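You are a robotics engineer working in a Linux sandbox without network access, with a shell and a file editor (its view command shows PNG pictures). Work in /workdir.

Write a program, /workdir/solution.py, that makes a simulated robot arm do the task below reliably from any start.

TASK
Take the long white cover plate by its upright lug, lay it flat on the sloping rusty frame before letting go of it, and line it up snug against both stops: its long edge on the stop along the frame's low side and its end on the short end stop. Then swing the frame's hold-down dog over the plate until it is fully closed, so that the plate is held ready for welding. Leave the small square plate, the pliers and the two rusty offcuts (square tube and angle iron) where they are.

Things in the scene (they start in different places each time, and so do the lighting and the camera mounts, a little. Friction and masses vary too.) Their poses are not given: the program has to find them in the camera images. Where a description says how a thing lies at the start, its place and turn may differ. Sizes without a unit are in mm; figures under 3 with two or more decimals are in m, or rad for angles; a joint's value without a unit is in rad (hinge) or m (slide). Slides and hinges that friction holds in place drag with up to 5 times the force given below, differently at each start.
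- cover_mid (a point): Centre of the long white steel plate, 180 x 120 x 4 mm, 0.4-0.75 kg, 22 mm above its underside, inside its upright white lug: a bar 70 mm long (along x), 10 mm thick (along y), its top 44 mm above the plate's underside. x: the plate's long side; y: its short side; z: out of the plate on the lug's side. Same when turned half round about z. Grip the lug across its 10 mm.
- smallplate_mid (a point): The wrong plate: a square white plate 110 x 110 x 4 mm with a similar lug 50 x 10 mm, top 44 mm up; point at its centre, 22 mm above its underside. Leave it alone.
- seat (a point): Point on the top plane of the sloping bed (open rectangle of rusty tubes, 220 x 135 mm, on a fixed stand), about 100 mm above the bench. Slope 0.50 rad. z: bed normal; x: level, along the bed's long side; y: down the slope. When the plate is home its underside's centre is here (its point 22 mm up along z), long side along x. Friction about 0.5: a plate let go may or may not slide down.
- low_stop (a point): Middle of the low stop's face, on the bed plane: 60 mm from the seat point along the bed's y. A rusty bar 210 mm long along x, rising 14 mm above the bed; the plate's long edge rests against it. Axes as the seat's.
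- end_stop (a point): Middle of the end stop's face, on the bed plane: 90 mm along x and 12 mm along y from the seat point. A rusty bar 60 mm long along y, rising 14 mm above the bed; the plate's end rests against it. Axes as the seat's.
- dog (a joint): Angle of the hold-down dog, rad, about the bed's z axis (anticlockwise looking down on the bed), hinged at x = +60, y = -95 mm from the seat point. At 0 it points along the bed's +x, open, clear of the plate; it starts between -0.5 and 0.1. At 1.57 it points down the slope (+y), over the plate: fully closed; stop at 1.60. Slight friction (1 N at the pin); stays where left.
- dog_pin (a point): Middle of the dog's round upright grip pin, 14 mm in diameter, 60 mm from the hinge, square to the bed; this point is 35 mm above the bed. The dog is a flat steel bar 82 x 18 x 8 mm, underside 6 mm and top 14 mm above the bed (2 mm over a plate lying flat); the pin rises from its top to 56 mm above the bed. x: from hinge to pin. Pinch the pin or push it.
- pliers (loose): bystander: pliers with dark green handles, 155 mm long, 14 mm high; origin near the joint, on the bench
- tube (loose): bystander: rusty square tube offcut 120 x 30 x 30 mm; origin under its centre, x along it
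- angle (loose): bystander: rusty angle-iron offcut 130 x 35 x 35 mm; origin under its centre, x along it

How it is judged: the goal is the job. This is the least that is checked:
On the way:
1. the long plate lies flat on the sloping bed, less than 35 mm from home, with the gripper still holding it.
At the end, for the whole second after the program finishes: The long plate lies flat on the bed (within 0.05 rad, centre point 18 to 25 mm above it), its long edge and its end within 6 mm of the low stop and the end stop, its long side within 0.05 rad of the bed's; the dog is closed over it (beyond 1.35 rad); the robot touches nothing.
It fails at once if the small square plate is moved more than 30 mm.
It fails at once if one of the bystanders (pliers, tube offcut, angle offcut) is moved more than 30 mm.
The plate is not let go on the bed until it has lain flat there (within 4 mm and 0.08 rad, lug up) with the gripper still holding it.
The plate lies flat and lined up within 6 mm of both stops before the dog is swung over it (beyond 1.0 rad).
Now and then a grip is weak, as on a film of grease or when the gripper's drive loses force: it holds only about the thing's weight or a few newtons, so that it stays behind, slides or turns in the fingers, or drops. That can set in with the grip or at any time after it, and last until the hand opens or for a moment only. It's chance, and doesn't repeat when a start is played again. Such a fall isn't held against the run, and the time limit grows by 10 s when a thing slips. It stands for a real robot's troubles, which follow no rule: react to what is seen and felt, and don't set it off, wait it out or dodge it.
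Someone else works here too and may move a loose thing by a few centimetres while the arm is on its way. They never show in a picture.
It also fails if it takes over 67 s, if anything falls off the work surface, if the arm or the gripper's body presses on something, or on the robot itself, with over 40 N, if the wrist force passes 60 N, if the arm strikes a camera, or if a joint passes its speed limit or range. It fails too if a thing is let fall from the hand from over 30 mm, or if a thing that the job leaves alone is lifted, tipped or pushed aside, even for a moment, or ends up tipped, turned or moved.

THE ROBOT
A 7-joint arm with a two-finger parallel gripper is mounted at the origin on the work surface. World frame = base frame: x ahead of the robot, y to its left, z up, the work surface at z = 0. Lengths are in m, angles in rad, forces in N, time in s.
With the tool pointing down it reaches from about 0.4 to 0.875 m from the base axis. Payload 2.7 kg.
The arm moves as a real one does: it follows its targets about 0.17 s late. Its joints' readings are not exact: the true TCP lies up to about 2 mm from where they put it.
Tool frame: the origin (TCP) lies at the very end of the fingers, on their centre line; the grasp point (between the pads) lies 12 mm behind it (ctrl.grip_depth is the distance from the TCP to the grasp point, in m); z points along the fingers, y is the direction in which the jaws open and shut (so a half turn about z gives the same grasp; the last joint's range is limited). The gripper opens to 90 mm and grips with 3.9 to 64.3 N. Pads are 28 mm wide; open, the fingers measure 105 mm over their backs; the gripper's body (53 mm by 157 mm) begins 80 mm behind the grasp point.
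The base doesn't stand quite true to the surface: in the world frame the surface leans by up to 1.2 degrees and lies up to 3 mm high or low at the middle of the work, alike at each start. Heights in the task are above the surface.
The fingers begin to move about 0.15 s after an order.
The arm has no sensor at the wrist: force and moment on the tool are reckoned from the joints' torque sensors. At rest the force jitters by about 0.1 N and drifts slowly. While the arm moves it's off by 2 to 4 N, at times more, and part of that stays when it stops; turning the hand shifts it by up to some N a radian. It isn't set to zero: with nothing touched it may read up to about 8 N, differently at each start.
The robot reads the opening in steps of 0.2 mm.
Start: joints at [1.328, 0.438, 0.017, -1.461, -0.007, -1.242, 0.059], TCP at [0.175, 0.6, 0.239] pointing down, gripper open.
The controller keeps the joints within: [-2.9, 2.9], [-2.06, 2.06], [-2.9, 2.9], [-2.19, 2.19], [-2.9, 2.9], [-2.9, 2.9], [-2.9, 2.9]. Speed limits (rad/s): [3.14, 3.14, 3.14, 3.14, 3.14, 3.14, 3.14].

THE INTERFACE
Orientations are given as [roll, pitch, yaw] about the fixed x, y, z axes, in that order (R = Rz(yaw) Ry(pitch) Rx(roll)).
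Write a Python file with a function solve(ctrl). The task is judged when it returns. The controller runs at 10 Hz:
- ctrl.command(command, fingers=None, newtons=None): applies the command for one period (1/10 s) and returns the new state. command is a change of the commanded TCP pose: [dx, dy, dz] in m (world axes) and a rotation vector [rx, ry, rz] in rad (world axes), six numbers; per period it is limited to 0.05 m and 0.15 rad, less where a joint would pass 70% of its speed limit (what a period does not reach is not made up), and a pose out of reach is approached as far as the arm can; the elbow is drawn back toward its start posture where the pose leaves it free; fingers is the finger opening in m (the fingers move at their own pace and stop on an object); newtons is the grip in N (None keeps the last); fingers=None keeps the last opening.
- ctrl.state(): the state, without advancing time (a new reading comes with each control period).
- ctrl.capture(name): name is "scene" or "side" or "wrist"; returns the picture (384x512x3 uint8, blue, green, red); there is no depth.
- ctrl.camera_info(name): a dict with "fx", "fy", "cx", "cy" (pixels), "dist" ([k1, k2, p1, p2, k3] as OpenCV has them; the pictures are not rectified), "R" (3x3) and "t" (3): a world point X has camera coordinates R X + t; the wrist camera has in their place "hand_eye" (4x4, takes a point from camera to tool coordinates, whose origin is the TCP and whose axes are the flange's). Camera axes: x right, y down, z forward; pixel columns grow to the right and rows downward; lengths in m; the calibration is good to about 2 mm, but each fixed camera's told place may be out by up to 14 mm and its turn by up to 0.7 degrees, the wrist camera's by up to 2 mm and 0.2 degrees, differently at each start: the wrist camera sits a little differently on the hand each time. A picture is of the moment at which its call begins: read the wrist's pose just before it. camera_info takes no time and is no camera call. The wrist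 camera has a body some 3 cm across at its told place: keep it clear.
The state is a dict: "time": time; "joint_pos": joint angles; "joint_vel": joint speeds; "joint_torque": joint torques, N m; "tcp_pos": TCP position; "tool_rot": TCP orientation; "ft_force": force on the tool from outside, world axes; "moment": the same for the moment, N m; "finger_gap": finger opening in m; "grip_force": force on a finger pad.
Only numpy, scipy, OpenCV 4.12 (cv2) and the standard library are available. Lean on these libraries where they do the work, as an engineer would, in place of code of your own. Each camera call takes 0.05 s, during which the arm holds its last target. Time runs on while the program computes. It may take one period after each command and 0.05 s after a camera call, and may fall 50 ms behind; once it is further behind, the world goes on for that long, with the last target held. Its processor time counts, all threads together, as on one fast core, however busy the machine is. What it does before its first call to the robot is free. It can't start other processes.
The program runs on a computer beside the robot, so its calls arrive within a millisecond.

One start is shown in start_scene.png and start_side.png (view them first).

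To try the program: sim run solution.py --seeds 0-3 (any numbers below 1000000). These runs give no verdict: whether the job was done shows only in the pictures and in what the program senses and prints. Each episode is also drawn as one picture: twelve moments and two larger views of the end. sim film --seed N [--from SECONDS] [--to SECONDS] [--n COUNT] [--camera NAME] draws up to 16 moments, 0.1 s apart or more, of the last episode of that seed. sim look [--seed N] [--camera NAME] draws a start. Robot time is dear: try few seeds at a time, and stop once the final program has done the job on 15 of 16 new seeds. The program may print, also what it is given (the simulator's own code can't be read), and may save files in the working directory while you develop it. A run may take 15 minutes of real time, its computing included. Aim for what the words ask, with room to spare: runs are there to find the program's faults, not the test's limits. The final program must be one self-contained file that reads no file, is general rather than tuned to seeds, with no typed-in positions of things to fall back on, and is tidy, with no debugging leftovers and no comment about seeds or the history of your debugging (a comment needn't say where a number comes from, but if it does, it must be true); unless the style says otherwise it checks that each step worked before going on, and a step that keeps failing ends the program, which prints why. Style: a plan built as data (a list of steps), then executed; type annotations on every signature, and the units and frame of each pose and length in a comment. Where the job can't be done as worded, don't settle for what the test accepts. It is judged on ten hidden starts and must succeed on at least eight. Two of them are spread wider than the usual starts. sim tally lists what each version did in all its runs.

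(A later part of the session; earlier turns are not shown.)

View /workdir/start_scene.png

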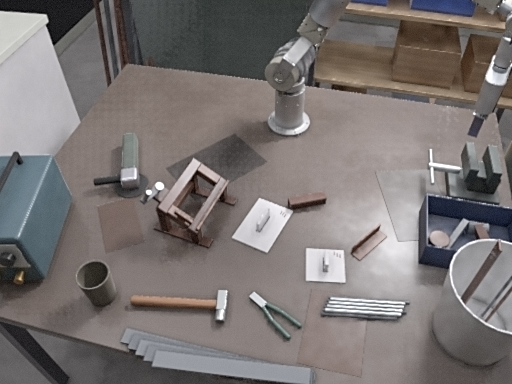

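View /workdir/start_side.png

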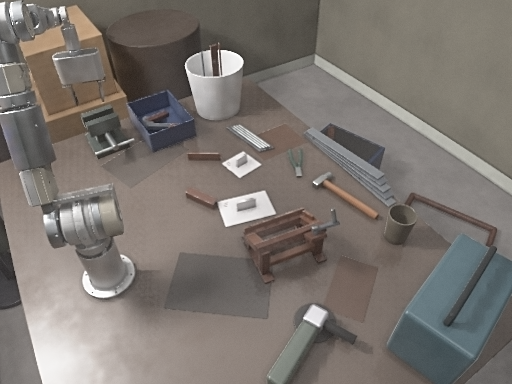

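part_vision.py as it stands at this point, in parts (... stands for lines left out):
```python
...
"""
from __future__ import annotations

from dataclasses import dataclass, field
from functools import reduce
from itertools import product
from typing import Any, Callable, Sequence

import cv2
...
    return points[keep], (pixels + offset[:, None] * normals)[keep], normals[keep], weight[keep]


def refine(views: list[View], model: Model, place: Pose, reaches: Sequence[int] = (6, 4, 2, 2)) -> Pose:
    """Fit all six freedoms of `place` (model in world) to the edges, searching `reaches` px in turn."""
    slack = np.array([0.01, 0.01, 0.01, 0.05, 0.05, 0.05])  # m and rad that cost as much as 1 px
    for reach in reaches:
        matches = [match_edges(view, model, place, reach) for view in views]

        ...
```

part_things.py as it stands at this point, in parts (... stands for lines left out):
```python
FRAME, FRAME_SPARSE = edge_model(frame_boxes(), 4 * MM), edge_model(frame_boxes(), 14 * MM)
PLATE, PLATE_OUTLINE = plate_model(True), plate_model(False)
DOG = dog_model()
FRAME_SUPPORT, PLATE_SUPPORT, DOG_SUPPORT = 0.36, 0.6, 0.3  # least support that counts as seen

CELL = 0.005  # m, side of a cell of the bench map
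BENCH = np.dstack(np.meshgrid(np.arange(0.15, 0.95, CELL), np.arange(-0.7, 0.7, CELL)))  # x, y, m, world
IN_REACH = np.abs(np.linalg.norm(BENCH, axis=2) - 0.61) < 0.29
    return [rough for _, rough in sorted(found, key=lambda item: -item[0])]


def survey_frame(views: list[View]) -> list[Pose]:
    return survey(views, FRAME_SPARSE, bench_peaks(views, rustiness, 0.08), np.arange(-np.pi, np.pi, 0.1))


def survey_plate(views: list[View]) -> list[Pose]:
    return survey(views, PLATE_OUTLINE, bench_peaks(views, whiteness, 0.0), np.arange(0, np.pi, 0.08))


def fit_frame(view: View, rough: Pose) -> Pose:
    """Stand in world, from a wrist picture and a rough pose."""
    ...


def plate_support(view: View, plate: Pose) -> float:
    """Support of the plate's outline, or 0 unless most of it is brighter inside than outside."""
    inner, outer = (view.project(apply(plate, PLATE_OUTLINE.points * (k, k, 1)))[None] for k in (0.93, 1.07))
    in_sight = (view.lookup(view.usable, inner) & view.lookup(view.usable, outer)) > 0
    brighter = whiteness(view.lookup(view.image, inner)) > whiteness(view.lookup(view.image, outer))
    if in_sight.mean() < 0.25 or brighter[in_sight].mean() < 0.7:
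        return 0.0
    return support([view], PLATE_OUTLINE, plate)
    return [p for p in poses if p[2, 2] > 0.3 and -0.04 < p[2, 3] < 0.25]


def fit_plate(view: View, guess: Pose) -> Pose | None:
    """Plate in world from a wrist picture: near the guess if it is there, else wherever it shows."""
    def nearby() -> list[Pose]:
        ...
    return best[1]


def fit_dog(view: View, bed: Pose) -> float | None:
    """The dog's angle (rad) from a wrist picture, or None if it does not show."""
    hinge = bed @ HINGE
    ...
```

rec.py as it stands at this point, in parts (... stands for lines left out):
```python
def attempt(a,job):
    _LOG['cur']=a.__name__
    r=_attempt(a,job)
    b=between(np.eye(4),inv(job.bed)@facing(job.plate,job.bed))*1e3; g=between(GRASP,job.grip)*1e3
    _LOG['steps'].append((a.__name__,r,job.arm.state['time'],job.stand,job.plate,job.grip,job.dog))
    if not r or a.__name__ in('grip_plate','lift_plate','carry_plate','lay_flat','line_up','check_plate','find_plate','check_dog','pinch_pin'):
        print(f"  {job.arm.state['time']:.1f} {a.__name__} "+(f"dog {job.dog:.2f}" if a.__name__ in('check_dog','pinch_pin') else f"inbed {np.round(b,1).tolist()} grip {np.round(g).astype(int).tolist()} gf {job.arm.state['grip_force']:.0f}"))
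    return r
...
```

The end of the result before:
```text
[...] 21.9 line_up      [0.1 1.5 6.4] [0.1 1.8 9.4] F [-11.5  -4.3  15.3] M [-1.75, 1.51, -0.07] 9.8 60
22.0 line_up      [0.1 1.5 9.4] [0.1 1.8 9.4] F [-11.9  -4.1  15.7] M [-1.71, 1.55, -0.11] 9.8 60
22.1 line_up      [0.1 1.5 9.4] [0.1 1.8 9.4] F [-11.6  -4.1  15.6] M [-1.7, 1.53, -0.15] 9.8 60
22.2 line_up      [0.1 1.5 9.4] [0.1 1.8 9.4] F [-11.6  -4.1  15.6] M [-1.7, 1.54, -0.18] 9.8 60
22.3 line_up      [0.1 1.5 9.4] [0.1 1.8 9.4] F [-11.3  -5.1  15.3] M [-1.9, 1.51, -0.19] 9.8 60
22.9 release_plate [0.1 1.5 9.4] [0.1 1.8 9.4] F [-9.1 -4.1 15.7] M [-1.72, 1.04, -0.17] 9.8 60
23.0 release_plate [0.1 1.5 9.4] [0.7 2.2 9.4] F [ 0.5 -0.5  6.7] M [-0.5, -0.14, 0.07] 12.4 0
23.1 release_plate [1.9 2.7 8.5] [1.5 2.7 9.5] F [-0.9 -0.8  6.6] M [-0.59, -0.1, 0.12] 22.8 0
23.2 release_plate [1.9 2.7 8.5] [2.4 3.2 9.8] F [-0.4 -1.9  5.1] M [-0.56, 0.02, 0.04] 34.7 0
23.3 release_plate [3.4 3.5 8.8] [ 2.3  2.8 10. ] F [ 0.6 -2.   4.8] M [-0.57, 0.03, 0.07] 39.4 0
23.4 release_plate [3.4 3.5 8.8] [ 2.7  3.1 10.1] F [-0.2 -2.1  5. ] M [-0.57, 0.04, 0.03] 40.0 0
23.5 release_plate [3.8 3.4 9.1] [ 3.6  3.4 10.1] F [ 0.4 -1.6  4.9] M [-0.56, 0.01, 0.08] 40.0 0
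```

```bash
cd /workdir; cat > fk.py <<'E'
from dev import *
import glob,itertools
from scipy.spatial.transform import Rotation as Rot
from scipy.optimize import least_squares
S=[s for s,_ in pickle.load(open('d/p1_0.pkl','rb'))['w']]
for f in glob.glob('d/r_*.pkl')[:2]:
    c=[x[1] for x in pickle.load(open(f,'rb'))['cmds']];S+=c[::15];q=np.array([s['joint_pos'] for s in c]);print(q.min(0),q.max(0))
Q=np.array([s['joint_pos'] for s in S]);P=np.array([s['tcp_pos'] for s in S])
def fk(d,sg):
    R=np.tile(np.eye(3),(len(Q),1,1));p=0
    for i,ax in enumerate('zyzyzyz'):
        R=R@Rot.from_euler(ax,sg[i]*Q[:,i]).as_matrix()
        if i%2==0:p=p+R[:,:,2]*d[i//2]+R[:,:,0]*d[4+i//2]
    return p
res=[]
for sg in itertools.product((1,-1),repeat=4):
    sg=(1,1,sg[0],sg[1],sg[2],sg[3],1);r=least_squares(lambda d:(fk(d,sg)-P).ravel(),[.3,.4,.4,.3,0,0,0,0]);res.append((r.cost,sg,r.x))
print(sorted(res,key=lambda x:x[0])[0])
E
python3 fk.py
mkdir -p looks; for s in $(seq 100 139); do for c in scene side; do f=$(sim look --seed $s --camera $c | awk '{print $2}'); cp $f looks/${s}_$c.png; done; done; ls looks | wc -l
```

```text
[ 0.0735  0.1751 -0.5006 -2.0692 -0.594  -1.356  -1.1286] [ 1.3281  0.5574  0.0166 -1.4623  0.1004 -0.5946  0.5264]
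[ 0.0046  0.2283 -0.5496 -2.0598 -0.6576 -1.2861 -1.425 ] [ 1.3281  0.6252  0.0166 -1.4623  0.0941 -0.6006  0.7168]
(np.float64(0.013228863580026238), (1, 1, 1, -1, 1, -1, 1), array([ 0.2767,  0.5446,  0.4345,  0.3559, -0.0535,  0.0362,  0.0069,  0.0068]))
80
```

```bash
cd /workdir; cat >> fk.py <<'E'
TR=Rot.from_euler('xyz',[s['tool_rot'] for s in S])
for sg in itertools.product((1,-1),repeat=3):
    sg=(1,1,sg[0],-1,sg[1],-1,sg[2]);R=Rot.identity(len(Q));Rs=[]
    for i,ax in enumerate('zyzyzyz'):R=R*Rot.from_euler(ax,sg[i]*Q[:,i]);Rs.append(R.as_matrix())
    D=R.inv()*TR;A=np.concatenate([np.tile(np.eye(3),(len(Q),1,1))]+Rs,2).reshape(-1,24);x=np.linalg.lstsq(A,P.ravel(),rcond=1e-4)[0]
    e=(D*D[0].inv()).magnitude().max();print(sg,e,abs(A@x-P.ravel()).max())
    if e<.02:print(D[0].as_rotvec(),x.reshape(-1,3))
E
python3 fk.py; cat > t2.py <<'E'
import solution as S,time
from solution import *
from dev import *
D=pickle.load(open('d/p1_0.pkl','rb'));ims=[]
for k in range(100,140):
    F=[make_view(cv2.imread(f'looks/{k}_{n}.png'),D['info'][n],None,0) for n in('scene','side')]
    F2=[F[0],F[0]]
    out=[]
    for m,col,h,turns in((FRAME_SPARSE,rustiness,.08,np.arange(-np.pi,np.pi,.1)),(PLATE_OUTLINE,whiteness,0,np.arange(0,np.pi,.08))):
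        r=[scan(F[0],m,pose((*p,0)),.064,.008,turns) for p in bench_peaks(F,col,h)]
        r2=[scan(F[1],m,x[1],.08,.008,np.array([-.07,0,.07]))[0] for x in r]
        o=np.argsort([-x[0]-y for x,y in zip(r,r2)]);T=r[o[0]][1];out.append(T)
        print(k,'peak',o[0],'%.2f+%.2f vs %.2f+%.2f'%(r[o[0]][0],r2[o[0]],r[o[1]][0],r2[o[1]]),np.round(between(np.eye(4),T)[[0,1,5]],2),end=' | ')
    print()
    ims.append(draw(S,F[0],[(FRAME_SPARSE,out[0]),(PLATE_OUTLINE,out[1])],1)[110:330,110:430])
cv2.imwrite('a.png',grid(ims,6))
E
python3 t2.py
```

View /workdir/a.png

```text
[ 0.0735  0.1751 -0.5006 -2.0692 -0.594  -1.356  -1.1286] [ 1.3281  0.5574  0.0166 -1.4623  0.1004 -0.5946  0.5264]
[ 0.0046  0.2283 -0.5496 -2.0598 -0.6576 -1.2861 -1.425 ] [ 1.3281  0.6252  0.0166 -1.4623  0.0941 -0.6006  0.7168]
(np.float64(0.013228863580026238), (1, 1, 1, -1, 1, -1, 1), array([ 0.2767,  0.5446,  0.4345,  0.3559, -0.0535,  0.0362,  0.0069,  0.0068]))
(1, 1, 1, -1, 1, -1, 1) 7.443942022342492e-16 6.106226635438361e-16
[0.     0.     3.1416] [[-0.     -0.      0.1294]
 [-0.      0.0354  0.1294]
 [ 0.      0.0354  0.2497]
 [-0.     -0.0299  0.2497]
 [-0.     -0.0299  0.2171]
 [ 0.     -0.0219  0.2171]
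 [-0.     -0.0219  0.1658]
 [-0.      0.      0.1658]]
(1, 1, 1, -1, 1, -1, -1) 2.8393722132313686 2.0539125955565396e-15
(1, 1, 1, -1, -1, -1, 1) 1.3918514026283062 0.07224183982032606
(1, 1, 1, -1, -1, -1, -1) 3.081816887781585 0.07229688314494981
(1, 1, -1, -1, 1, -1, 1) 0.7034556881031704 0.06439781864415184
(1, 1, -1, -1, 1, -1, -1) 2.9411860013694278 0.06603539716436968
(1, 1, -1, -1, -1, -1, 1) 1.573872571517677 0.06377722820558468
(1, 1, -1, -1, -1, -1, -1) 3.127539971859679 0.06372375820528672
100 peak 0 0.44+0.36 vs 0.15+0.15 [ 0.5  -0.28 -0.24] | 100 peak 1 0.75+0.71 vs 0.35+0.38 [0.53 0.   2.24] | 
101 peak 1 0.41+0.36 vs 0.28+0.34 [ 0.44 -0.29 -0.04] | 101 peak 0 0.72+0.75 vs 0.35+0.43 [0.64 0.16 2.8 ] | 
102 peak 0 0.38+0.35 vs 0.24+0.37 [ 0.38 -0.3  -0.04] | 102 peak 0 0.74+0.70 vs 0.39+0.38 [0.61 0.26 0.4 ] | 
103 peak 1 0.46+0.36 vs 0.32+0.35 [ 0.37 -0.31  0.16] | 103 peak 1 0.67+0.72 vs 0.42+0.42 [0.5  0.02 0.8 ] | 
104 peak 0 0.26+0.33 vs 0.18+0.12 [ 0.47 -0.17 -0.24] | 104 peak 0 0.74+0.69 vs 0.42+0.41 [0.4  0.14 1.04] | 
105 peak 1 0.38+0.46 vs 0.32+0.46 [ 0.43 -0.11 -0.04] | 105 peak 0 0.71+0.73 vs 0.37+0.42 [0.51 0.31 1.52] | 
106 peak 1 0.48+0.43 vs 0.26+0.43 [ 0.53 -0.17 -0.04] | 106 peak 0 0.69+0.71 vs 0.46+0.47 [0.55 0.2  1.36] | 
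107 peak 1 0.39+0.38 vs 0.24+0.35 [ 0.41 -0.2   0.16] | 107 peak 1 0.54+0.76 vs 0.35+0.41 [0.48 0.28 1.04] | 
108 peak 1 0.40+0.39 vs 0.33+0.40 [ 0.39 -0.22 -0.14] | 108 peak 0 0.76+0.73 vs 0.74+0.74 [0.52 0.21 2.56] | 
109 peak 1 0.44+0.36 vs 0.29+0.33 [ 0.48 -0.17 -0.14] | 109 peak 0 0.67+0.70 vs 0.37+0.44 [0.55 0.08 0.  ] | 
110 peak 1 0.34+0.39 vs 0.29+0.37 [ 0.46 -0.17  0.06] | 110 peak 0 0.76+0.75 vs 0.40+0.46 [0.51 0.1  2.72] | 
111 peak 1 0.34+0.30 vs 0.24+0.29 [ 0.44 -0.19  0.06] | 111 peak 0 0.72+0.74 vs 0.39+0.39 [0.53 0.04 2.08] | 
112 peak 1 0.40+0.43 vs 0.19+0.48 [ 0.46 -0.2  -0.24] | 112 peak 1 0.77+0.73 vs 0.38+0.39 [0.42 0.11 2.96] | 
113 peak 1 0.38+0.37 vs 0.36+0.37 [ 0.4  -0.23 -0.24] | 113 peak 1 0.73+0.73 vs 0.31+0.38 [0.61 0.35 0.8 ] | 
114 peak 1 0.37+0.39 vs 0.24+0.46 [ 0.45 -0.26  0.06] | 114 peak 0 0.73+0.64 vs 0.44+0.34 [0.42 0.18 2.96] | 
115 peak 0 0.26+0.36 vs 0.15+0.14 [ 0.4  -0.2  -0.04] | 115 peak 0 0.74+0.76 vs 0.40+0.38 [0.54 0.09 2.56] | 
116 peak 1 0.49+0.44 vs 0.32+0.45 [ 0.48 -0.13  0.06] | 116 peak 0 0.71+0.72 vs 0.38+0.39 [0.52 0.07 0.16] | 
117 peak 0 0.37+0.33 vs 0.17+0.19 [ 0.42 -0.18 -0.24] | 117 peak 0 0.70+0.68 vs 0.40+0.37 [0.53 0.14 2.88] | 
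118 peak 1 0.43+0.45 vs 0.27+0.47 [ 0.36 -0.19 -0.24] | 118 peak 0 0.68+0.71 vs 0.40+0.40 [0.56 0.3  0.8 ] | 
119 peak 0 0.21+0.34 vs 0.21+0.09 [ 0.54 -0.13 -0.24] | 119 peak 0 0.69+0.75 vs 0.42+0.37 [0.55 0.23 3.04] | 
120 peak 0 0.26+0.33 vs 0.20+0.18 [ 0.5  -0.27  0.06] | 120 peak 0 0.70+0.73 vs 0.43+0.40 [0.47 0.15 1.84] | 
121 peak 0 0.38+0.35 vs 0.28+0.42 [ 0.49 -0.12 -0.04] | 121 peak 0 0.66+0.68 vs 0.34+0.45 [0.65 0.22 1.36] | 
122 peak 0 0.38+0.44 vs 0.32+0.43 [ 0.44 -0.18 -0.14] | 122 peak 0 0.61+0.71 vs 0.49+0.43 [0.44 0.11 1.6 ] | 
123 peak 0 0.39+0.47 vs 0.38+0.46 [ 0.44 -0.17 -0.14] | 123 peak 0 0.73+0.69 vs 0.42+0.43 [0.65 0.22 0.24] | 
124 peak 1 0.41+0.31 vs 0.23+0.33 [ 0.42 -0.21  0.16] | 124 peak 0 0.68+0.68 vs 0.38+0.39 [0.42 0.25 2.56] | 
125 peak 0 0.38+0.50 vs 0.36+0.40 [ 0.47 -0.26 -0.14] | 125 peak 0 0.74+0.70 vs 0.39+0.46 [0.63 0.35 2.08] | 
126 peak 0 0.20+0.38 vs 0.17+0.24 [ 0.48 -0.19  0.26] | 126 peak 0 0.69+0.73 vs 0.43+0.45 [0.46 0.24 2.48] | 
127 peak 1 0.33+0.33 vs 0.19+0.33 [ 0.52 -0.21  0.26] | 127 peak 0 0.74+0.73 vs 0.47+0.47 [0.52 0.2  1.84] | 
128 peak 0 0.23+0.33 vs 0.19+0.14 [ 0.46 -0.16 -0.04] | 128 peak 0 0.65+0.72 vs 0.39+0.44 [0.49 0.24 1.6 ] | 
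129 peak 0 0.40+0.25 vs 0.21+0.27 [ 0.48 -0.16  0.16] | 129 peak 1 0.72+0.71 vs 0.39+0.39 [0.56 0.22 2.08] | 
130 peak 1 0.45+0.47 vs 0.42+0.49 [ 0.37 -0.27 -0.04] | 130 peak 0 0.72+0.63 vs 0.46+0.43 [0.41 0.11 1.12] | 
131 peak 0 0.25+0.31 vs 0.18+0.08 [ 0.47 -0.24 -0.14] | 131 peak 0 0.74+0.76 vs 0.38+0.41 [0.35 0.25 0.24] | 
132 peak 0 0.20+0.44 vs 0.21+0.23 [ 0.46 -0.12  0.26] | 132 peak 0 0.72+0.68 vs 0.49+0.41 [0.45 0.17 0.48] | 
133 peak 0 0.39+0.47 vs 0.34+0.46 [ 0.47 -0.19  0.06] | 133 peak 0 0.73+0.73 vs 0.37+0.46 [0.59 0.32 1.84] | 
134 peak 0 0.27+0.40 vs 0.21+0.20 [ 0.44 -0.25  0.16] | 134 peak 0 0.74+0.71 vs 0.40+0.45 [0.52 0.04 3.04] | 
135 peak 0 0.44+0.48 vs 0.26+0.47 [ 0.38 -0.3   0.26] | 135 peak 0 0.64+0.73 vs 0.39+0.36 [0.52 0.06 0.32] | 
136 peak 0 0.32+0.38 vs 0.28+0.39 [ 0.45 -0.07  0.26] | 136 peak 0 0.69+0.69 vs 0.34+0.37 [0.43 0.15 2.48] | 
137 peak 1 0.37+0.42 vs 0.25+0.33 [ 0.38 -0.31  0.06] | 137 peak 0 0.69+0.71 vs 0.41+0.42 [0.42 0.25 1.68] | 
138 peak 1 0.39+0.46 vs 0.37+0.42 [ 0.5  -0.22 -0.14] | 138 peak 0 0.70+0.46 vs 0.40+0.42 [0.48 0.05 0.8 ] | 
139 peak 1 0.41+0.39 vs 0.22+0.41 [ 0.52 -0.1  -0.24] | 139 peak 0 0.75+0.73 vs 0.41+0.37 [0.64 0.17 1.2 ] |
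```

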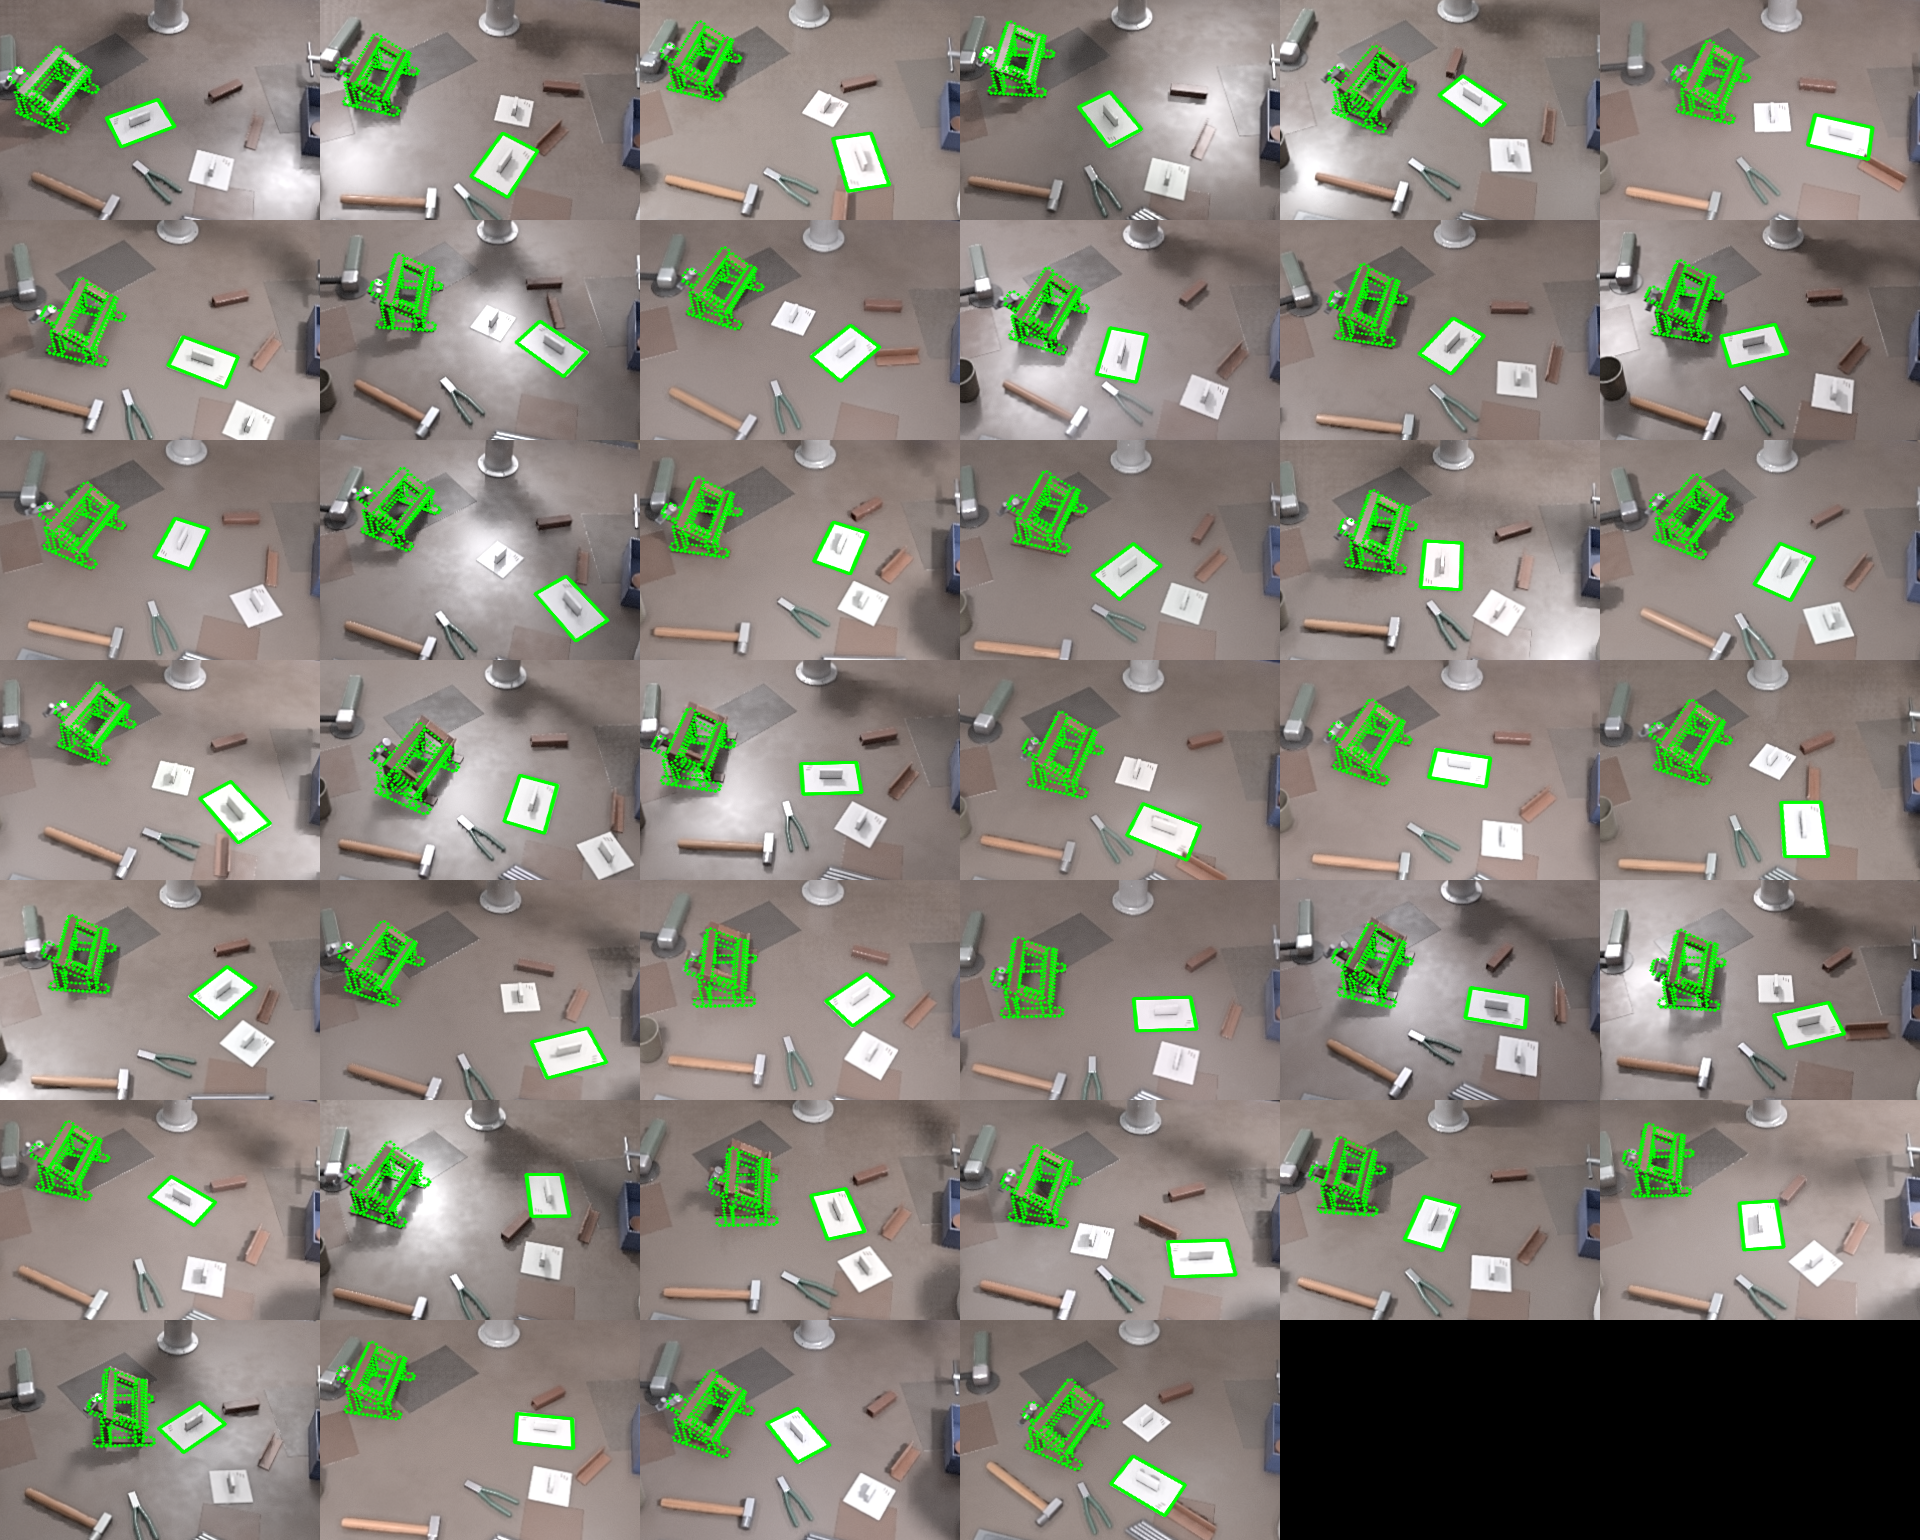

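```bash
cd /workdir; python3 - <<'E'
import re
def sub(s,a,b):
    assert s.count(a)==1,(s.count(a),a); return s.replace(a,b)
def func(s,name,new,ind=''):
    m=re.search(r'^'+ind+r'def '+name+r'\(.*?(?=\n\n'+('' if ind else r'\n')+ind+r'\S|\n\n\n|\Z)',s,re.S|re.M); assert m,name
    return s[:m.start()]+new.strip('\n')+s[m.end():]
s=open('part_vision.py').read()
s=sub(s,'''def refine(views: list[View], model: Model, place: Pose, reaches: Sequence[int] = (6, 4, 2, 2)) -> Pose:
    """Fit all six freedoms of `place` (model in world) to the edges, searching `reaches` px in turn."""
    slack = np.array([0.01, 0.01, 0.01, 0.05, 0.05, 0.05])  # m and rad that cost as much as 1 px
''','''def refine(views: list[View], model: Model, place: Pose, reaches: Sequence[int], keep_roll: bool = False) -> Pose:
    """Fit `place` (model in world) to the edges, searching `reaches` px in turn; the roll is about its x."""
    slack = np.array([0.01, 0.01, 0.01, 0.0 if keep_roll else 0.05, 0.05, 0.05])  # m, rad that cost as 1 px does
''')
open('part_vision.py','w').write(s)

s=open('part_things.py').read()
s=func(s,'bench_peaks','''
def bench_peaks(views: list[View], colour: Callable[[Array], Array], height: float, size: float) -> list[Array]:
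    """Places (x, y in m, world) richest in a colour over about `size` m, in a plane at world z `height` m."""
    cells = np.dstack([BENCH, np.full(BENCH.shape[:2], height)])
    maps = [view.lookup(colour(view.image), view.project(cells)) for view in views]
    merit = ndimage.gaussian_filter(np.min(maps, 0) + np.mean(maps, 0), size / 4 / CELL) * IN_REACH
    peaks = (merit == ndimage.maximum_filter(merit, round(0.1 / CELL))) & (merit > 0)
    return list(BENCH[peaks][np.argsort(-merit[peaks])[:4]])
''')
s=func(s,'survey','''
def survey(views: list[View], model: Model, places: list[Array], turns: Array, least: float) -> list[Pose]:
    """Rough poses (in world, best first) of a thing standing near the places, if they score over `least`."""
    found = []
    nudges = np.array([-0.05, 0, 0.05])  # rad
    for place in places:
        _, rough = scan(views[0], model, pose((*place, 0)), 0.1, 0.01, turns)
        scores, fits = zip(*(scan(view, model, rough, 0.036, 0.006, nudges) for view in views))
        found.append((np.mean(scores), fits[0]))
    return [fit for score, fit in sorted(found, key=lambda item: -item[0]) if score > least]
''')
s=func(s,'survey_frame','''
def survey_frame(views: list[View]) -> list[Pose]:
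    return survey(views, FRAME_SPARSE, bench_peaks(views, rustiness, 0.08, 0.22), np.arange(-np.pi, np.pi, 0.12), 0.2)
''')
s=func(s,'survey_plate','''
def survey_plate(views: list[View]) -> list[Pose]:
    return survey(views, PLATE_OUTLINE, bench_peaks(views, whiteness, 0.0, 0.14), np.arange(0, np.pi, 0.1), 0.33)
''')
s=sub(s,"if in_sight.mean() < 0.25 or brighter[in_sight].mean() < 0.7:","if plate[2, 3] < -0.014 or in_sight.mean() < 0.25 or brighter[in_sight].mean() < 0.7:")
s=sub(s,"or 0 unless most of it is brighter inside than outside.","or 0 if it is under the bench or not mostly brighter inside than out.")
a=s.index('def fit_plate');b=s.index('def fit_dog')
s=s[:a]+'''def plate_starts(view: View, guess: Pose, close: bool) -> Iterator[Pose]:
    """Poses (plate in world) from which to start a fit, the likeliest first."""
    yield guess
    yield scan(view, PLATE_OUTLINE, guess, 0.07, 0.005, np.arange(-0.5, 0.51, 0.05))[1]
    if close:
        for pitch, drop in product((0, -0.15, 0.15, -0.35, 0.35), (0, 0.012, 0.024)):  # rad, m: slips in the jaws
            yield guess @ pose((0, 0, 0.03 - drop), (0, pitch, 0)) @ pose((0, 0, -0.03))
    else:
        yield from white_quads(view)
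        yield from survey_plate([view])


def fit_plate(view: View, guess: Pose, close: bool) -> Pose | None:
    """Plate in world from a wrist picture, or None if it does not show.

    From close by only three edges show, which do not tell the roll: it is then kept as guessed.
    """
    best, best_score = None, PLATE_SUPPORT
    for start in plate_starts(view, guess, close):
        plate = refine([view], PLATE_OUTLINE, start, (14, 7, 4), close)
        plate = refine([view], PLATE_OUTLINE if close else PLATE, plate, (3, 2), close)
        score = plate_support(view, plate)
        if score > best_score:
            best, best_score = plate, score
        if score > PLATE_CERTAIN:
            break
    return best


'''+s[b:]
s=sub(s,"# least support that counts as seen\n","# least support that counts as seen\nPLATE_CERTAIN = 0.78  # support at which the search for the plate ends\n")
open('part_things.py','w').write(s)
v=open('part_vision.py').read();open('part_vision.py','w').write(v.replace("Callable, Sequence","Callable, Iterator, Sequence"))

s=open('part_motion.py').read()
s=func(s,'creep','''
    def creep(self, direction: Array, gap: float, relief: float) -> None:
        """Creep along a world direction to a contact expected `gap` m away, then ease off by `relief` m.

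        It also ends a little past that place, as a weak grip gives way before a contact is felt.
        """
        rest, start = self.force, self.tool[:3, 3]
        while True:
            self.send(moved(self.target, np.r_[direction * CREEP * PERIOD, 0, 0, 0]))
            left = gap - (self.tool[:3, 3] - start) @ direction
            lead = (self.target[:3, 3] - self.tool[:3, 3]) @ direction
            touched = (rest - self.force) @ direction > (TOUCH if left < 3 * MM else 2 * TOUCH)
            if touched or left < -3 * MM or lead > 9 * MM:
                break
        self.send(moved(self.target, np.r_[-direction * (lead + relief), 0, 0, 0]))
        self.wait(3)
''','    ')
s=sub(s,"until the fingers rest, giving way if that pushes the hand.","until the fingers rest, giving way if shutting pushes the hand.")
s=sub(s,"            if np.linalg.norm(self.force - rest) > 1.5 * TOUCH:","            if opening < self.gap - MM and np.linalg.norm(self.force - rest) > 1.5 * TOUCH:")
s=sub(s,"CREEP = 0.009","CREEP = 0.008")
s=sub(s,'''five periods

''','''five periods
SHOULDER = np.array([0, 0, 0.26])  # m, world
WRIST = np.array([0, 0, -0.33])  # m, tool frame
FOLDED = 0.47  # m from shoulder to wrist that keeps the elbow off its limit


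def elbow_room(tool: Pose) -> float:
    """How much nearer (m) the wrist could come to the shoulder, for a tool pose in world."""
    return float(np.linalg.norm(apply(tool, WRIST) - SHOULDER)) - FOLDED


def roomy(tool: Pose) -> Pose:
    """The tool pose (in world), shifted away from the base as far as the elbow needs."""
    outward = apply(tool, WRIST) * (1, 1, 0)
    while elbow_room(tool) < 0:
        tool = pose(5 * MM * outward / np.linalg.norm(outward)) @ tool
    return tool

''')
s=sub(s,"GRASP = pose((0, 0, 0.010)) @ FLIP  # tool in plate: fingertips 6 mm above the plate's top\n","")
s=sub(s,'''        return self.stand @ BED
''','''        return self.stand @ BED

    @property
    def overview(self) -> Pose:
        """Tool in world, looking at the bed."""
        return roomy(self.bed @ OVERVIEW)
''')
s=s.replace("job.bed @ OVERVIEW","job.overview").replace("goal = rough @ BED @ SIDEVIEW","goal = roomy(rough @ BED @ SIDEVIEW)")
s=sub(s,"    plate_guesses: list[Pose] = field(default_factory=list)\n","    searched: list[Pose] = field(default_factory=list)  # places where the plate turned out not to be\n")
s=func(s,'see_plate','''
def grasp(lean: float) -> Pose:
    """Tool in plate, leaning by `lean` rad toward its x, the fingertips 6 mm above the plate's top."""
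    return pose((-0.017 * np.sin(lean), 0, 0.010 + 0.014 * abs(np.sin(lean))), (0, lean, 0)) @ FLIP


def choose_grasp(job: Job) -> Pose:
    """The most upright grasp that leaves the elbow room both where the plate lies and on the bed."""
    places = (job.plate, job.bed @ pose((*LANDING, 0)))
    return max((grasp(lean) for lean in (0, 0.05, 0.1, 0.15, 0.2, 0.25, 0.3, -0.05, -0.1)),
               key=lambda grip: min(0, *(elbow_room(place @ grip) for place in places)))


def see_plate(job: Job, guess: Pose, close: bool) -> None:
    """Update the plate's pose from a wrist picture; `guess` is where it should be, in world."""
    plate = fit_plate(job.arm.look(), guess, close)
    require(plate is not None, "the wrist camera does not see the long plate")
    job.plate = facing(plate, guess)
''')
s=func(s,'see_held_plate','''
def see_held_plate(job: Job) -> None:
    """Update the plate's pose and how it sits in the jaws."""
    see_plate(job, job.arm.tool @ inv(job.grip), close=True)
    grip = inv(job.plate) @ job.arm.tool
    x, y, z = grip[:3, 3]
    require(abs(x) < 0.04 and abs(y) < 0.008 and z < 0.046, "the lug is not between the fingers")
    job.grip = grip
''')
s=func(s,'require_home','''
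def off_home(job: Job) -> Array:
    """The plate's distances (m) from the end stop and the low stop, and how far askew it is (rad)."""
    in_bed = inv(job.bed) @ facing(job.plate, job.bed)
    return np.array([-in_bed[0, 3], -in_bed[1, 3], in_bed[1, 0]])


def require_home(job: Job) -> None:
    require_flat(job)
    end, low, askew = off_home(job)
    require(max(abs(end), abs(low)) < 3 * MM and abs(askew) < 0.025,
            f"the plate is {end / MM:.1f} mm from the end stop, {low / MM:.1f} mm from the low stop, "
            f"{askew:.3f} rad askew")
''')
s=func(s,'survey_bench','''
def survey_bench(job: Job) -> None:
    views = [job.arm.look("scene"), job.arm.look("side")]
    job.frame_guesses, plates = survey_frame(views), survey_plate(views)
    require(bool(job.frame_guesses and plates), "the fixed cameras show no frame or no plate")
    job.plate = plates[0]
''')
s=func(s,'reach_plate','''
def reach_plate(job: Job) -> None:
    """Lower the open jaws round the lug in stages, looking again at each, as the plate may be moved."""
    arm = job.arm
    job.plate = facing(job.plate, job.stand)
    standoffs = (0.12, 0.045, 0.0)  # m back from the grasp along the fingers
    stage = 0
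    for _ in range(8):
        expected = job.plate
        if stage < 2:
            job.grip = choose_grasp(job)
        goal = expected @ job.grip @ pose((0, 0, -standoffs[stage]))
        if stage == 0:
            far = apart(arm.target, goal)[0] > 0.15
            arm.move([roomy(raised(goal, 0.06))] * far + [roomy(goal)])
        else:
            arm.send(arm.target, 0.07)
            arm.move([goal], speed=0.06 if stage == 2 else 0.2)
        see_plate(job, expected, close=stage > 0)
        distance, angle = apart(expected, job.plate)
        if stage == 0:
            stage = int(distance < 0.04 and angle < 0.3)
        elif stage == 1:
            stage += distance < 8 * MM and angle < 0.1
        elif distance < 3 * MM and angle < 0.04:
            return
        elif distance > 8 * MM or angle > 0.1:
            arm.move([arm.target @ pose((0, 0, -standoffs[1]))], speed=0.2)
            stage = 1
    raise StepFailed("the plate is never where it was last seen")
''')
s=func(s,'grip_plate','''
def require_firm(job: Job) -> None:
    force = job.arm.state["grip_force"]
    require(force > PLATE_GRIP / 3, f"the grip has only {force:.0f} N")


def grip_plate(job: Job) -> None:
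    job.origin = job.plate
    job.arm.jaws(0.0, PLATE_GRIP)
    require(0.007 < job.arm.gap < 0.014, f"the jaws shut to {job.arm.gap / MM:.1f} mm, not on the lug")
    require_firm(job)
    see_held_plate(job)
    job.arm.holding = True
''')
s=func(s,'lift_plate','''
def lift_plate(job: Job) -> None:
    """Lift clear of everything, slowly at first, and check that the plate came along unshifted."""
    arm, before = job.arm, job.grip
    if over_frame(job, job.plate):
        arm.move([job.plate @ pose((-0.004, -0.004, 0.025)) @ job.grip], speed=0.04)
    else:
        arm.move([raised(arm.target, 0.02)], speed=0.04)
        require_unshifted(job, before)
        arm.move([raised(arm.target, max(CARRY_HEIGHT - job.plate[2, 3], 0.05))], speed=0.15)
    require_unshifted(job, before)


def require_unshifted(job: Job, before: Pose) -> None:
    """Check the grip against an earlier one (tool in plate)."""
    see_held_plate(job)
    distance, angle = apart(before, job.grip)
    require(distance < 6 * MM and angle < 0.1,
            f"the plate shifted in the fingers by {distance / MM:.0f} mm and {angle:.2f} rad")
    require_firm(job)
''')
s=func(s,'carry_plate','''
def carry_plate(job: Job) -> None:
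    """Bring the plate level to the frame's low side, then tilt it in over the bed."""
    x, y, _ = (inv(job.stand) @ job.plate)[:3, 3]
    if over_frame(job, job.plate):
        way = []
    elif y > 0.11:
        way = [job.stand @ pose((0.3 * x, 0.16, 0.135))]
    else:  # beside or behind the frame: go over the top of the dog
        way = [raised(job.plate, 0.25 - job.plate[2, 3]), job.stand @ pose((0, 0.05, 0.25))]
    above_bed = job.bed @ pose((*LANDING, 0.04 if way else 0.025)) @ job.grip
    job.arm.move([roomy(plate @ job.grip) for plate in way] + [above_bed], speed=0.22, spin=0.8)
    see_held_plate(job)
''')
s=func(s,'lay_flat','''
def lay_flat(job: Job) -> None:
    """Bring the plate parallel to the bed, however it now sits in the jaws, and touch down."""
    arm = job.arm
    hover = job.bed @ pose((*LANDING, 0.006))
    for _ in range(2):
        arm.move([hover @ job.grip], speed=0.06, spin=0.4)
        see_held_plate(job)
        distance, angle = apart(job.plate, hover)
        if distance < 4 * MM and angle < 0.02:
            break
    arm.creep(-job.bed[:3, 2], height_over(job.bed, job.plate), relief=1.0 * MM)
    see_held_plate(job)
    require_flat(job)
''')
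s=func(s,'line_up','''
def line_up(job: Job) -> None:
    """Slide the held plate down to the low stop, then along to the end stop, and press it on the bed."""
    arm, bed = job.arm, job.bed
    for _ in range(2):
        end, low, _ = off_home(job)
        arm.creep(bed[:3, 1], low, relief=0.5 * MM)
        arm.creep(bed[:3, 0], end, relief=0.2 * MM)
        arm.creep(-bed[:3, 2], 0.0, relief=0.3 * MM)
        see_held_plate(job)
        if max(off_home(job)[:2]) < 2 * MM:
            break
    require_flat(job)
''')
s=sub(s,"def over_frame(",'''def height_over(surface: Pose, plate: Pose) -> float:
    """Height (m) of the plate's centre over the xy plane of `surface`; both poses in world."""
    return float((inv(surface) @ plate)[2, 3])


def over_frame(''')
s=sub(s,"    see_plate(job, job.plate)\n","    see_plate(job, job.plate, close=False)\n")
s=sub(s,'''not on the pin")
''','''not on the pin")
    arm.jaws(0.017)  # the pin is only caged, so that small errors of the arc strain nothing
''')
s=sub(s,"-job.bed[:3, 0], 0.009, relief=0.3 * MM","-job.bed[:3, 0], 0.008, relief=0.3 * MM")
s=func(s,'put_down','''
def put_down(job: Job) -> None:
    """If the plate is still held, lower it on the bed or where it came from; then open the jaws."""
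    arm = job.arm
    arm.wait(2)
    if arm.holding:
        with suppress(StepFailed):
            see_held_plate(job)
        held = arm.tool @ inv(job.grip)
        rest = job.bed @ pose((*LANDING, 0)) if over_frame(job, held) else job.origin
        height = height_over(rest, held)
        if height > 0.008:
            arm.move([rest @ pose((0, 0, z)) @ job.grip for z in (height, 0.006)], speed=0.1, spin=0.6)
        arm.creep(-rest[:3, 2], min(height, 0.006), relief=0.5 * MM)
        arm.holding = False
    arm.jaws(0.05)
''')
s=func(s,'find_plate','''
def find_plate(job: Job) -> None:
    """Look for the plate from above the hand's place, else take the fixed cameras' best guess."""
    arm = job.arm
    below = arm.target @ FLIP
    if over_frame(job, below):
        guess, lookout = job.bed, job.overview
    else:
        guess = pose((*below[:2, 3], 0)) @ turn(np.arctan2(below[1, 0], below[0, 0]))
        lookout = roomy(guess @ pose((0, 0, 0.24)) @ FLIP)
    arm.send(arm.target, OPEN)
    arm.move([arm.target @ pose((0, 0, -0.05)), lookout], speed=0.25)
    plate = fit_plate(arm.look(), guess, close=False)
    if plate is None:
        job.searched.append(guess)
        plates = [p for p in survey_plate([arm.look("scene"), arm.look("side")])
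                  if all(apart(p, place)[0] > 0.05 for place in job.searched[:-1])]
        require(bool(plates), "no camera shows the plate")
        plate = plates[0]
    require(plate[2, 2] > np.cos(1.0), "the plate lies too steeply to be gripped")
    job.plate = plate
''')
open('part_motion.py','w').write(s)
v=open('part_vision.py').read();open('part_vision.py','w').write(v.replace("from dataclasses","from contextlib import suppress\nfrom dataclasses"))
r=open('rec.py').read().replace("between(GRASP,","between(grasp(0),");open('rec.py','w').write(r)
E
sh build.sh
cat > t2.py <<'E'
import solution as S,time
from solution import *
from dev import *
D=pickle.load(open('d/p1_0.pkl','rb'));ims=[]
for k in range(100,140):
    F=[make_view(cv2.imread(f'looks/{k}_{n}.png'),D['info'][n],None,0) for n in('scene','side')]
    t=time.time();f,p=survey_frame(F),survey_plate(F)
    print(k,len(f),len(p),'%.2f %.2f %.1fs'%(support(F[:1],FRAME,f[0]),support(F[:1],PLATE_OUTLINE,p[0]),time.time()-t),end=' | ')
    ims.append(draw(S,F[0],[(FRAME_SPARSE,f[0]),(PLATE_OUTLINE,p[0])],1)[110:330,110:430])
cv2.imwrite('a.png',grid(ims,6))
import glob
for f in glob.glob('d/r_*.pkl'):
    L=pickle.load(open(f,'rb'));print(f)
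    a=np.array([(elbow_room(toolpose(S,s)),s['joint_pos'][3]) for _,s,_ in L['cmds']]);print(a[a[:,0].argmin()],a[a[:,1].argmin()])
    for n,st,im,cur in L['caps']:
        if cur in('grip_plate','lift_plate','carry_plate','lay_flat','line_up'):
            T=toolpose(S,st);v=make_view(im,L['info'][n],T,st['finger_gap']);t=time.time();p=fit_plate(v,T@inv(grasp(0)),True)
            print(cur,between(grasp(0),inv(p)@T)*1e3,'%.2f %.2fs'%(plate_support(v,p),time.time()-t))
E
python3 t2.py
```

View /workdir/a.png

```text
100 1 3 0.46 0.78 1.0s | 101 1 2 0.43 0.81 1.0s | 102 1 2 0.37 0.85 1.1s | 103 1 2 0.48 0.81 1.1s | 104 1 2 0.44 0.77 1.1s | 105 2 3 0.40 0.74 1.1s | 106 1 2 0.42 0.81 1.1s | 107 1 2 0.40 0.80 1.1s | 108 1 3 0.36 0.86 1.1s | 109 1 2 0.45 0.80 1.1s | 110 1 2 0.40 0.76 1.1s | 111 1 2 0.45 0.76 1.1s | 112 1 2 0.37 0.80 1.1s | 113 1 2 0.37 0.77 1.1s | 114 1 3 0.39 0.82 1.1s | 115 1 2 0.35 0.84 1.1s | 116 1 2 0.48 0.81 1.1s | 117 1 3 0.37 0.84 1.0s | 118 1 2 0.44 0.70 1.1s | 119 1 2 0.45 0.83 1.0s | 120 1 2 0.43 0.77 1.0s | 121 1 3 0.35 0.75 1.0s | 122 1 3 0.42 0.68 1.1s | 123 1 2 0.38 0.78 1.0s | 124 1 2 0.44 0.77 1.0s | 125 1 2 0.39 0.86 1.0s | 126 1 4 0.36 0.79 1.0s | 127 1 2 0.38 0.82 1.0s | 128 1 2 0.45 0.76 1.0s | 129 1 2 0.44 0.81 1.0s | 130 1 3 0.45 0.82 1.0s | 131 1 2 0.43 0.83 1.1s | 132 2 2 0.43 0.81 1.1s | 133 1 2 0.45 0.76 1.1s | 134 1 2 0.44 0.84 1.1s | 135 1 2 0.44 0.71 1.1s | 136 1 2 0.43 0.76 1.1s | 137 1 2 0.38 0.80 1.1s | 138 1 1 0.39 0.79 1.1s | 139 1 2 0.38 0.88 1.1s | d/r_21398068.pkl
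[-0.0004 -2.0692] [-0.0004 -2.0692]
grip_plate [ 0.0962  2.2512  1.0375  0.0014 -7.1752 -0.8856] 0.93 0.04s
lift_plate [ 0.1026  2.2008  1.019  -0.0008 -6.6413 -1.3375] 0.93 0.03s
carry_plate [  0.4532   2.2673   4.8465   0.0036 -14.8108  -1.4452] 0.93 0.03s
lay_flat [  0.4494   2.2688   4.8463   0.0041 -15.1692  -1.3954] 0.93 0.03s
lay_flat [  0.4441   2.2314   4.6778  -0.0023 -15.1216  -1.8641] 0.94 0.02s
lay_flat [  0.3902   2.3524   4.8661   0.0008 -10.3556  -2.0203] 0.94 0.03s
line_up [  0.8535   0.9047  -1.7974  -0.0456 -20.8931   1.5117] 0.85 0.03s
d/r_21398220.pkl
[ 0.015  -2.0597] [ 0.0151 -2.0598]
grip_plate [-0.3023  1.013   0.1092 -0.     -4.3848 -0.169 ] 0.90 0.02s
lift_plate [-0.2657  0.6304 -0.0811 -0.0003 -5.2162 -0.7831] 0.88 0.03s
carry_plate [-0.2956  0.5395 -0.1377 -0.0001 -1.9989 -0.7993] 0.92 0.03s
lay_flat [-0.2985  0.5359 -0.1426 -0.     -2.309  -0.7794] 0.92 0.03s
lay_flat [-0.2976  0.497  -0.3237 -0.0003 -2.8284 -0.7753] 0.93 0.03s
lay_flat [-0.4234  0.9495  0.0035 -0.0004  1.5187 -1.2364] 0.93 0.03s
line_up [-0.5271  1.0629  0.2138  0.0127  7.0028  3.5881] 0.84 0.02s
```

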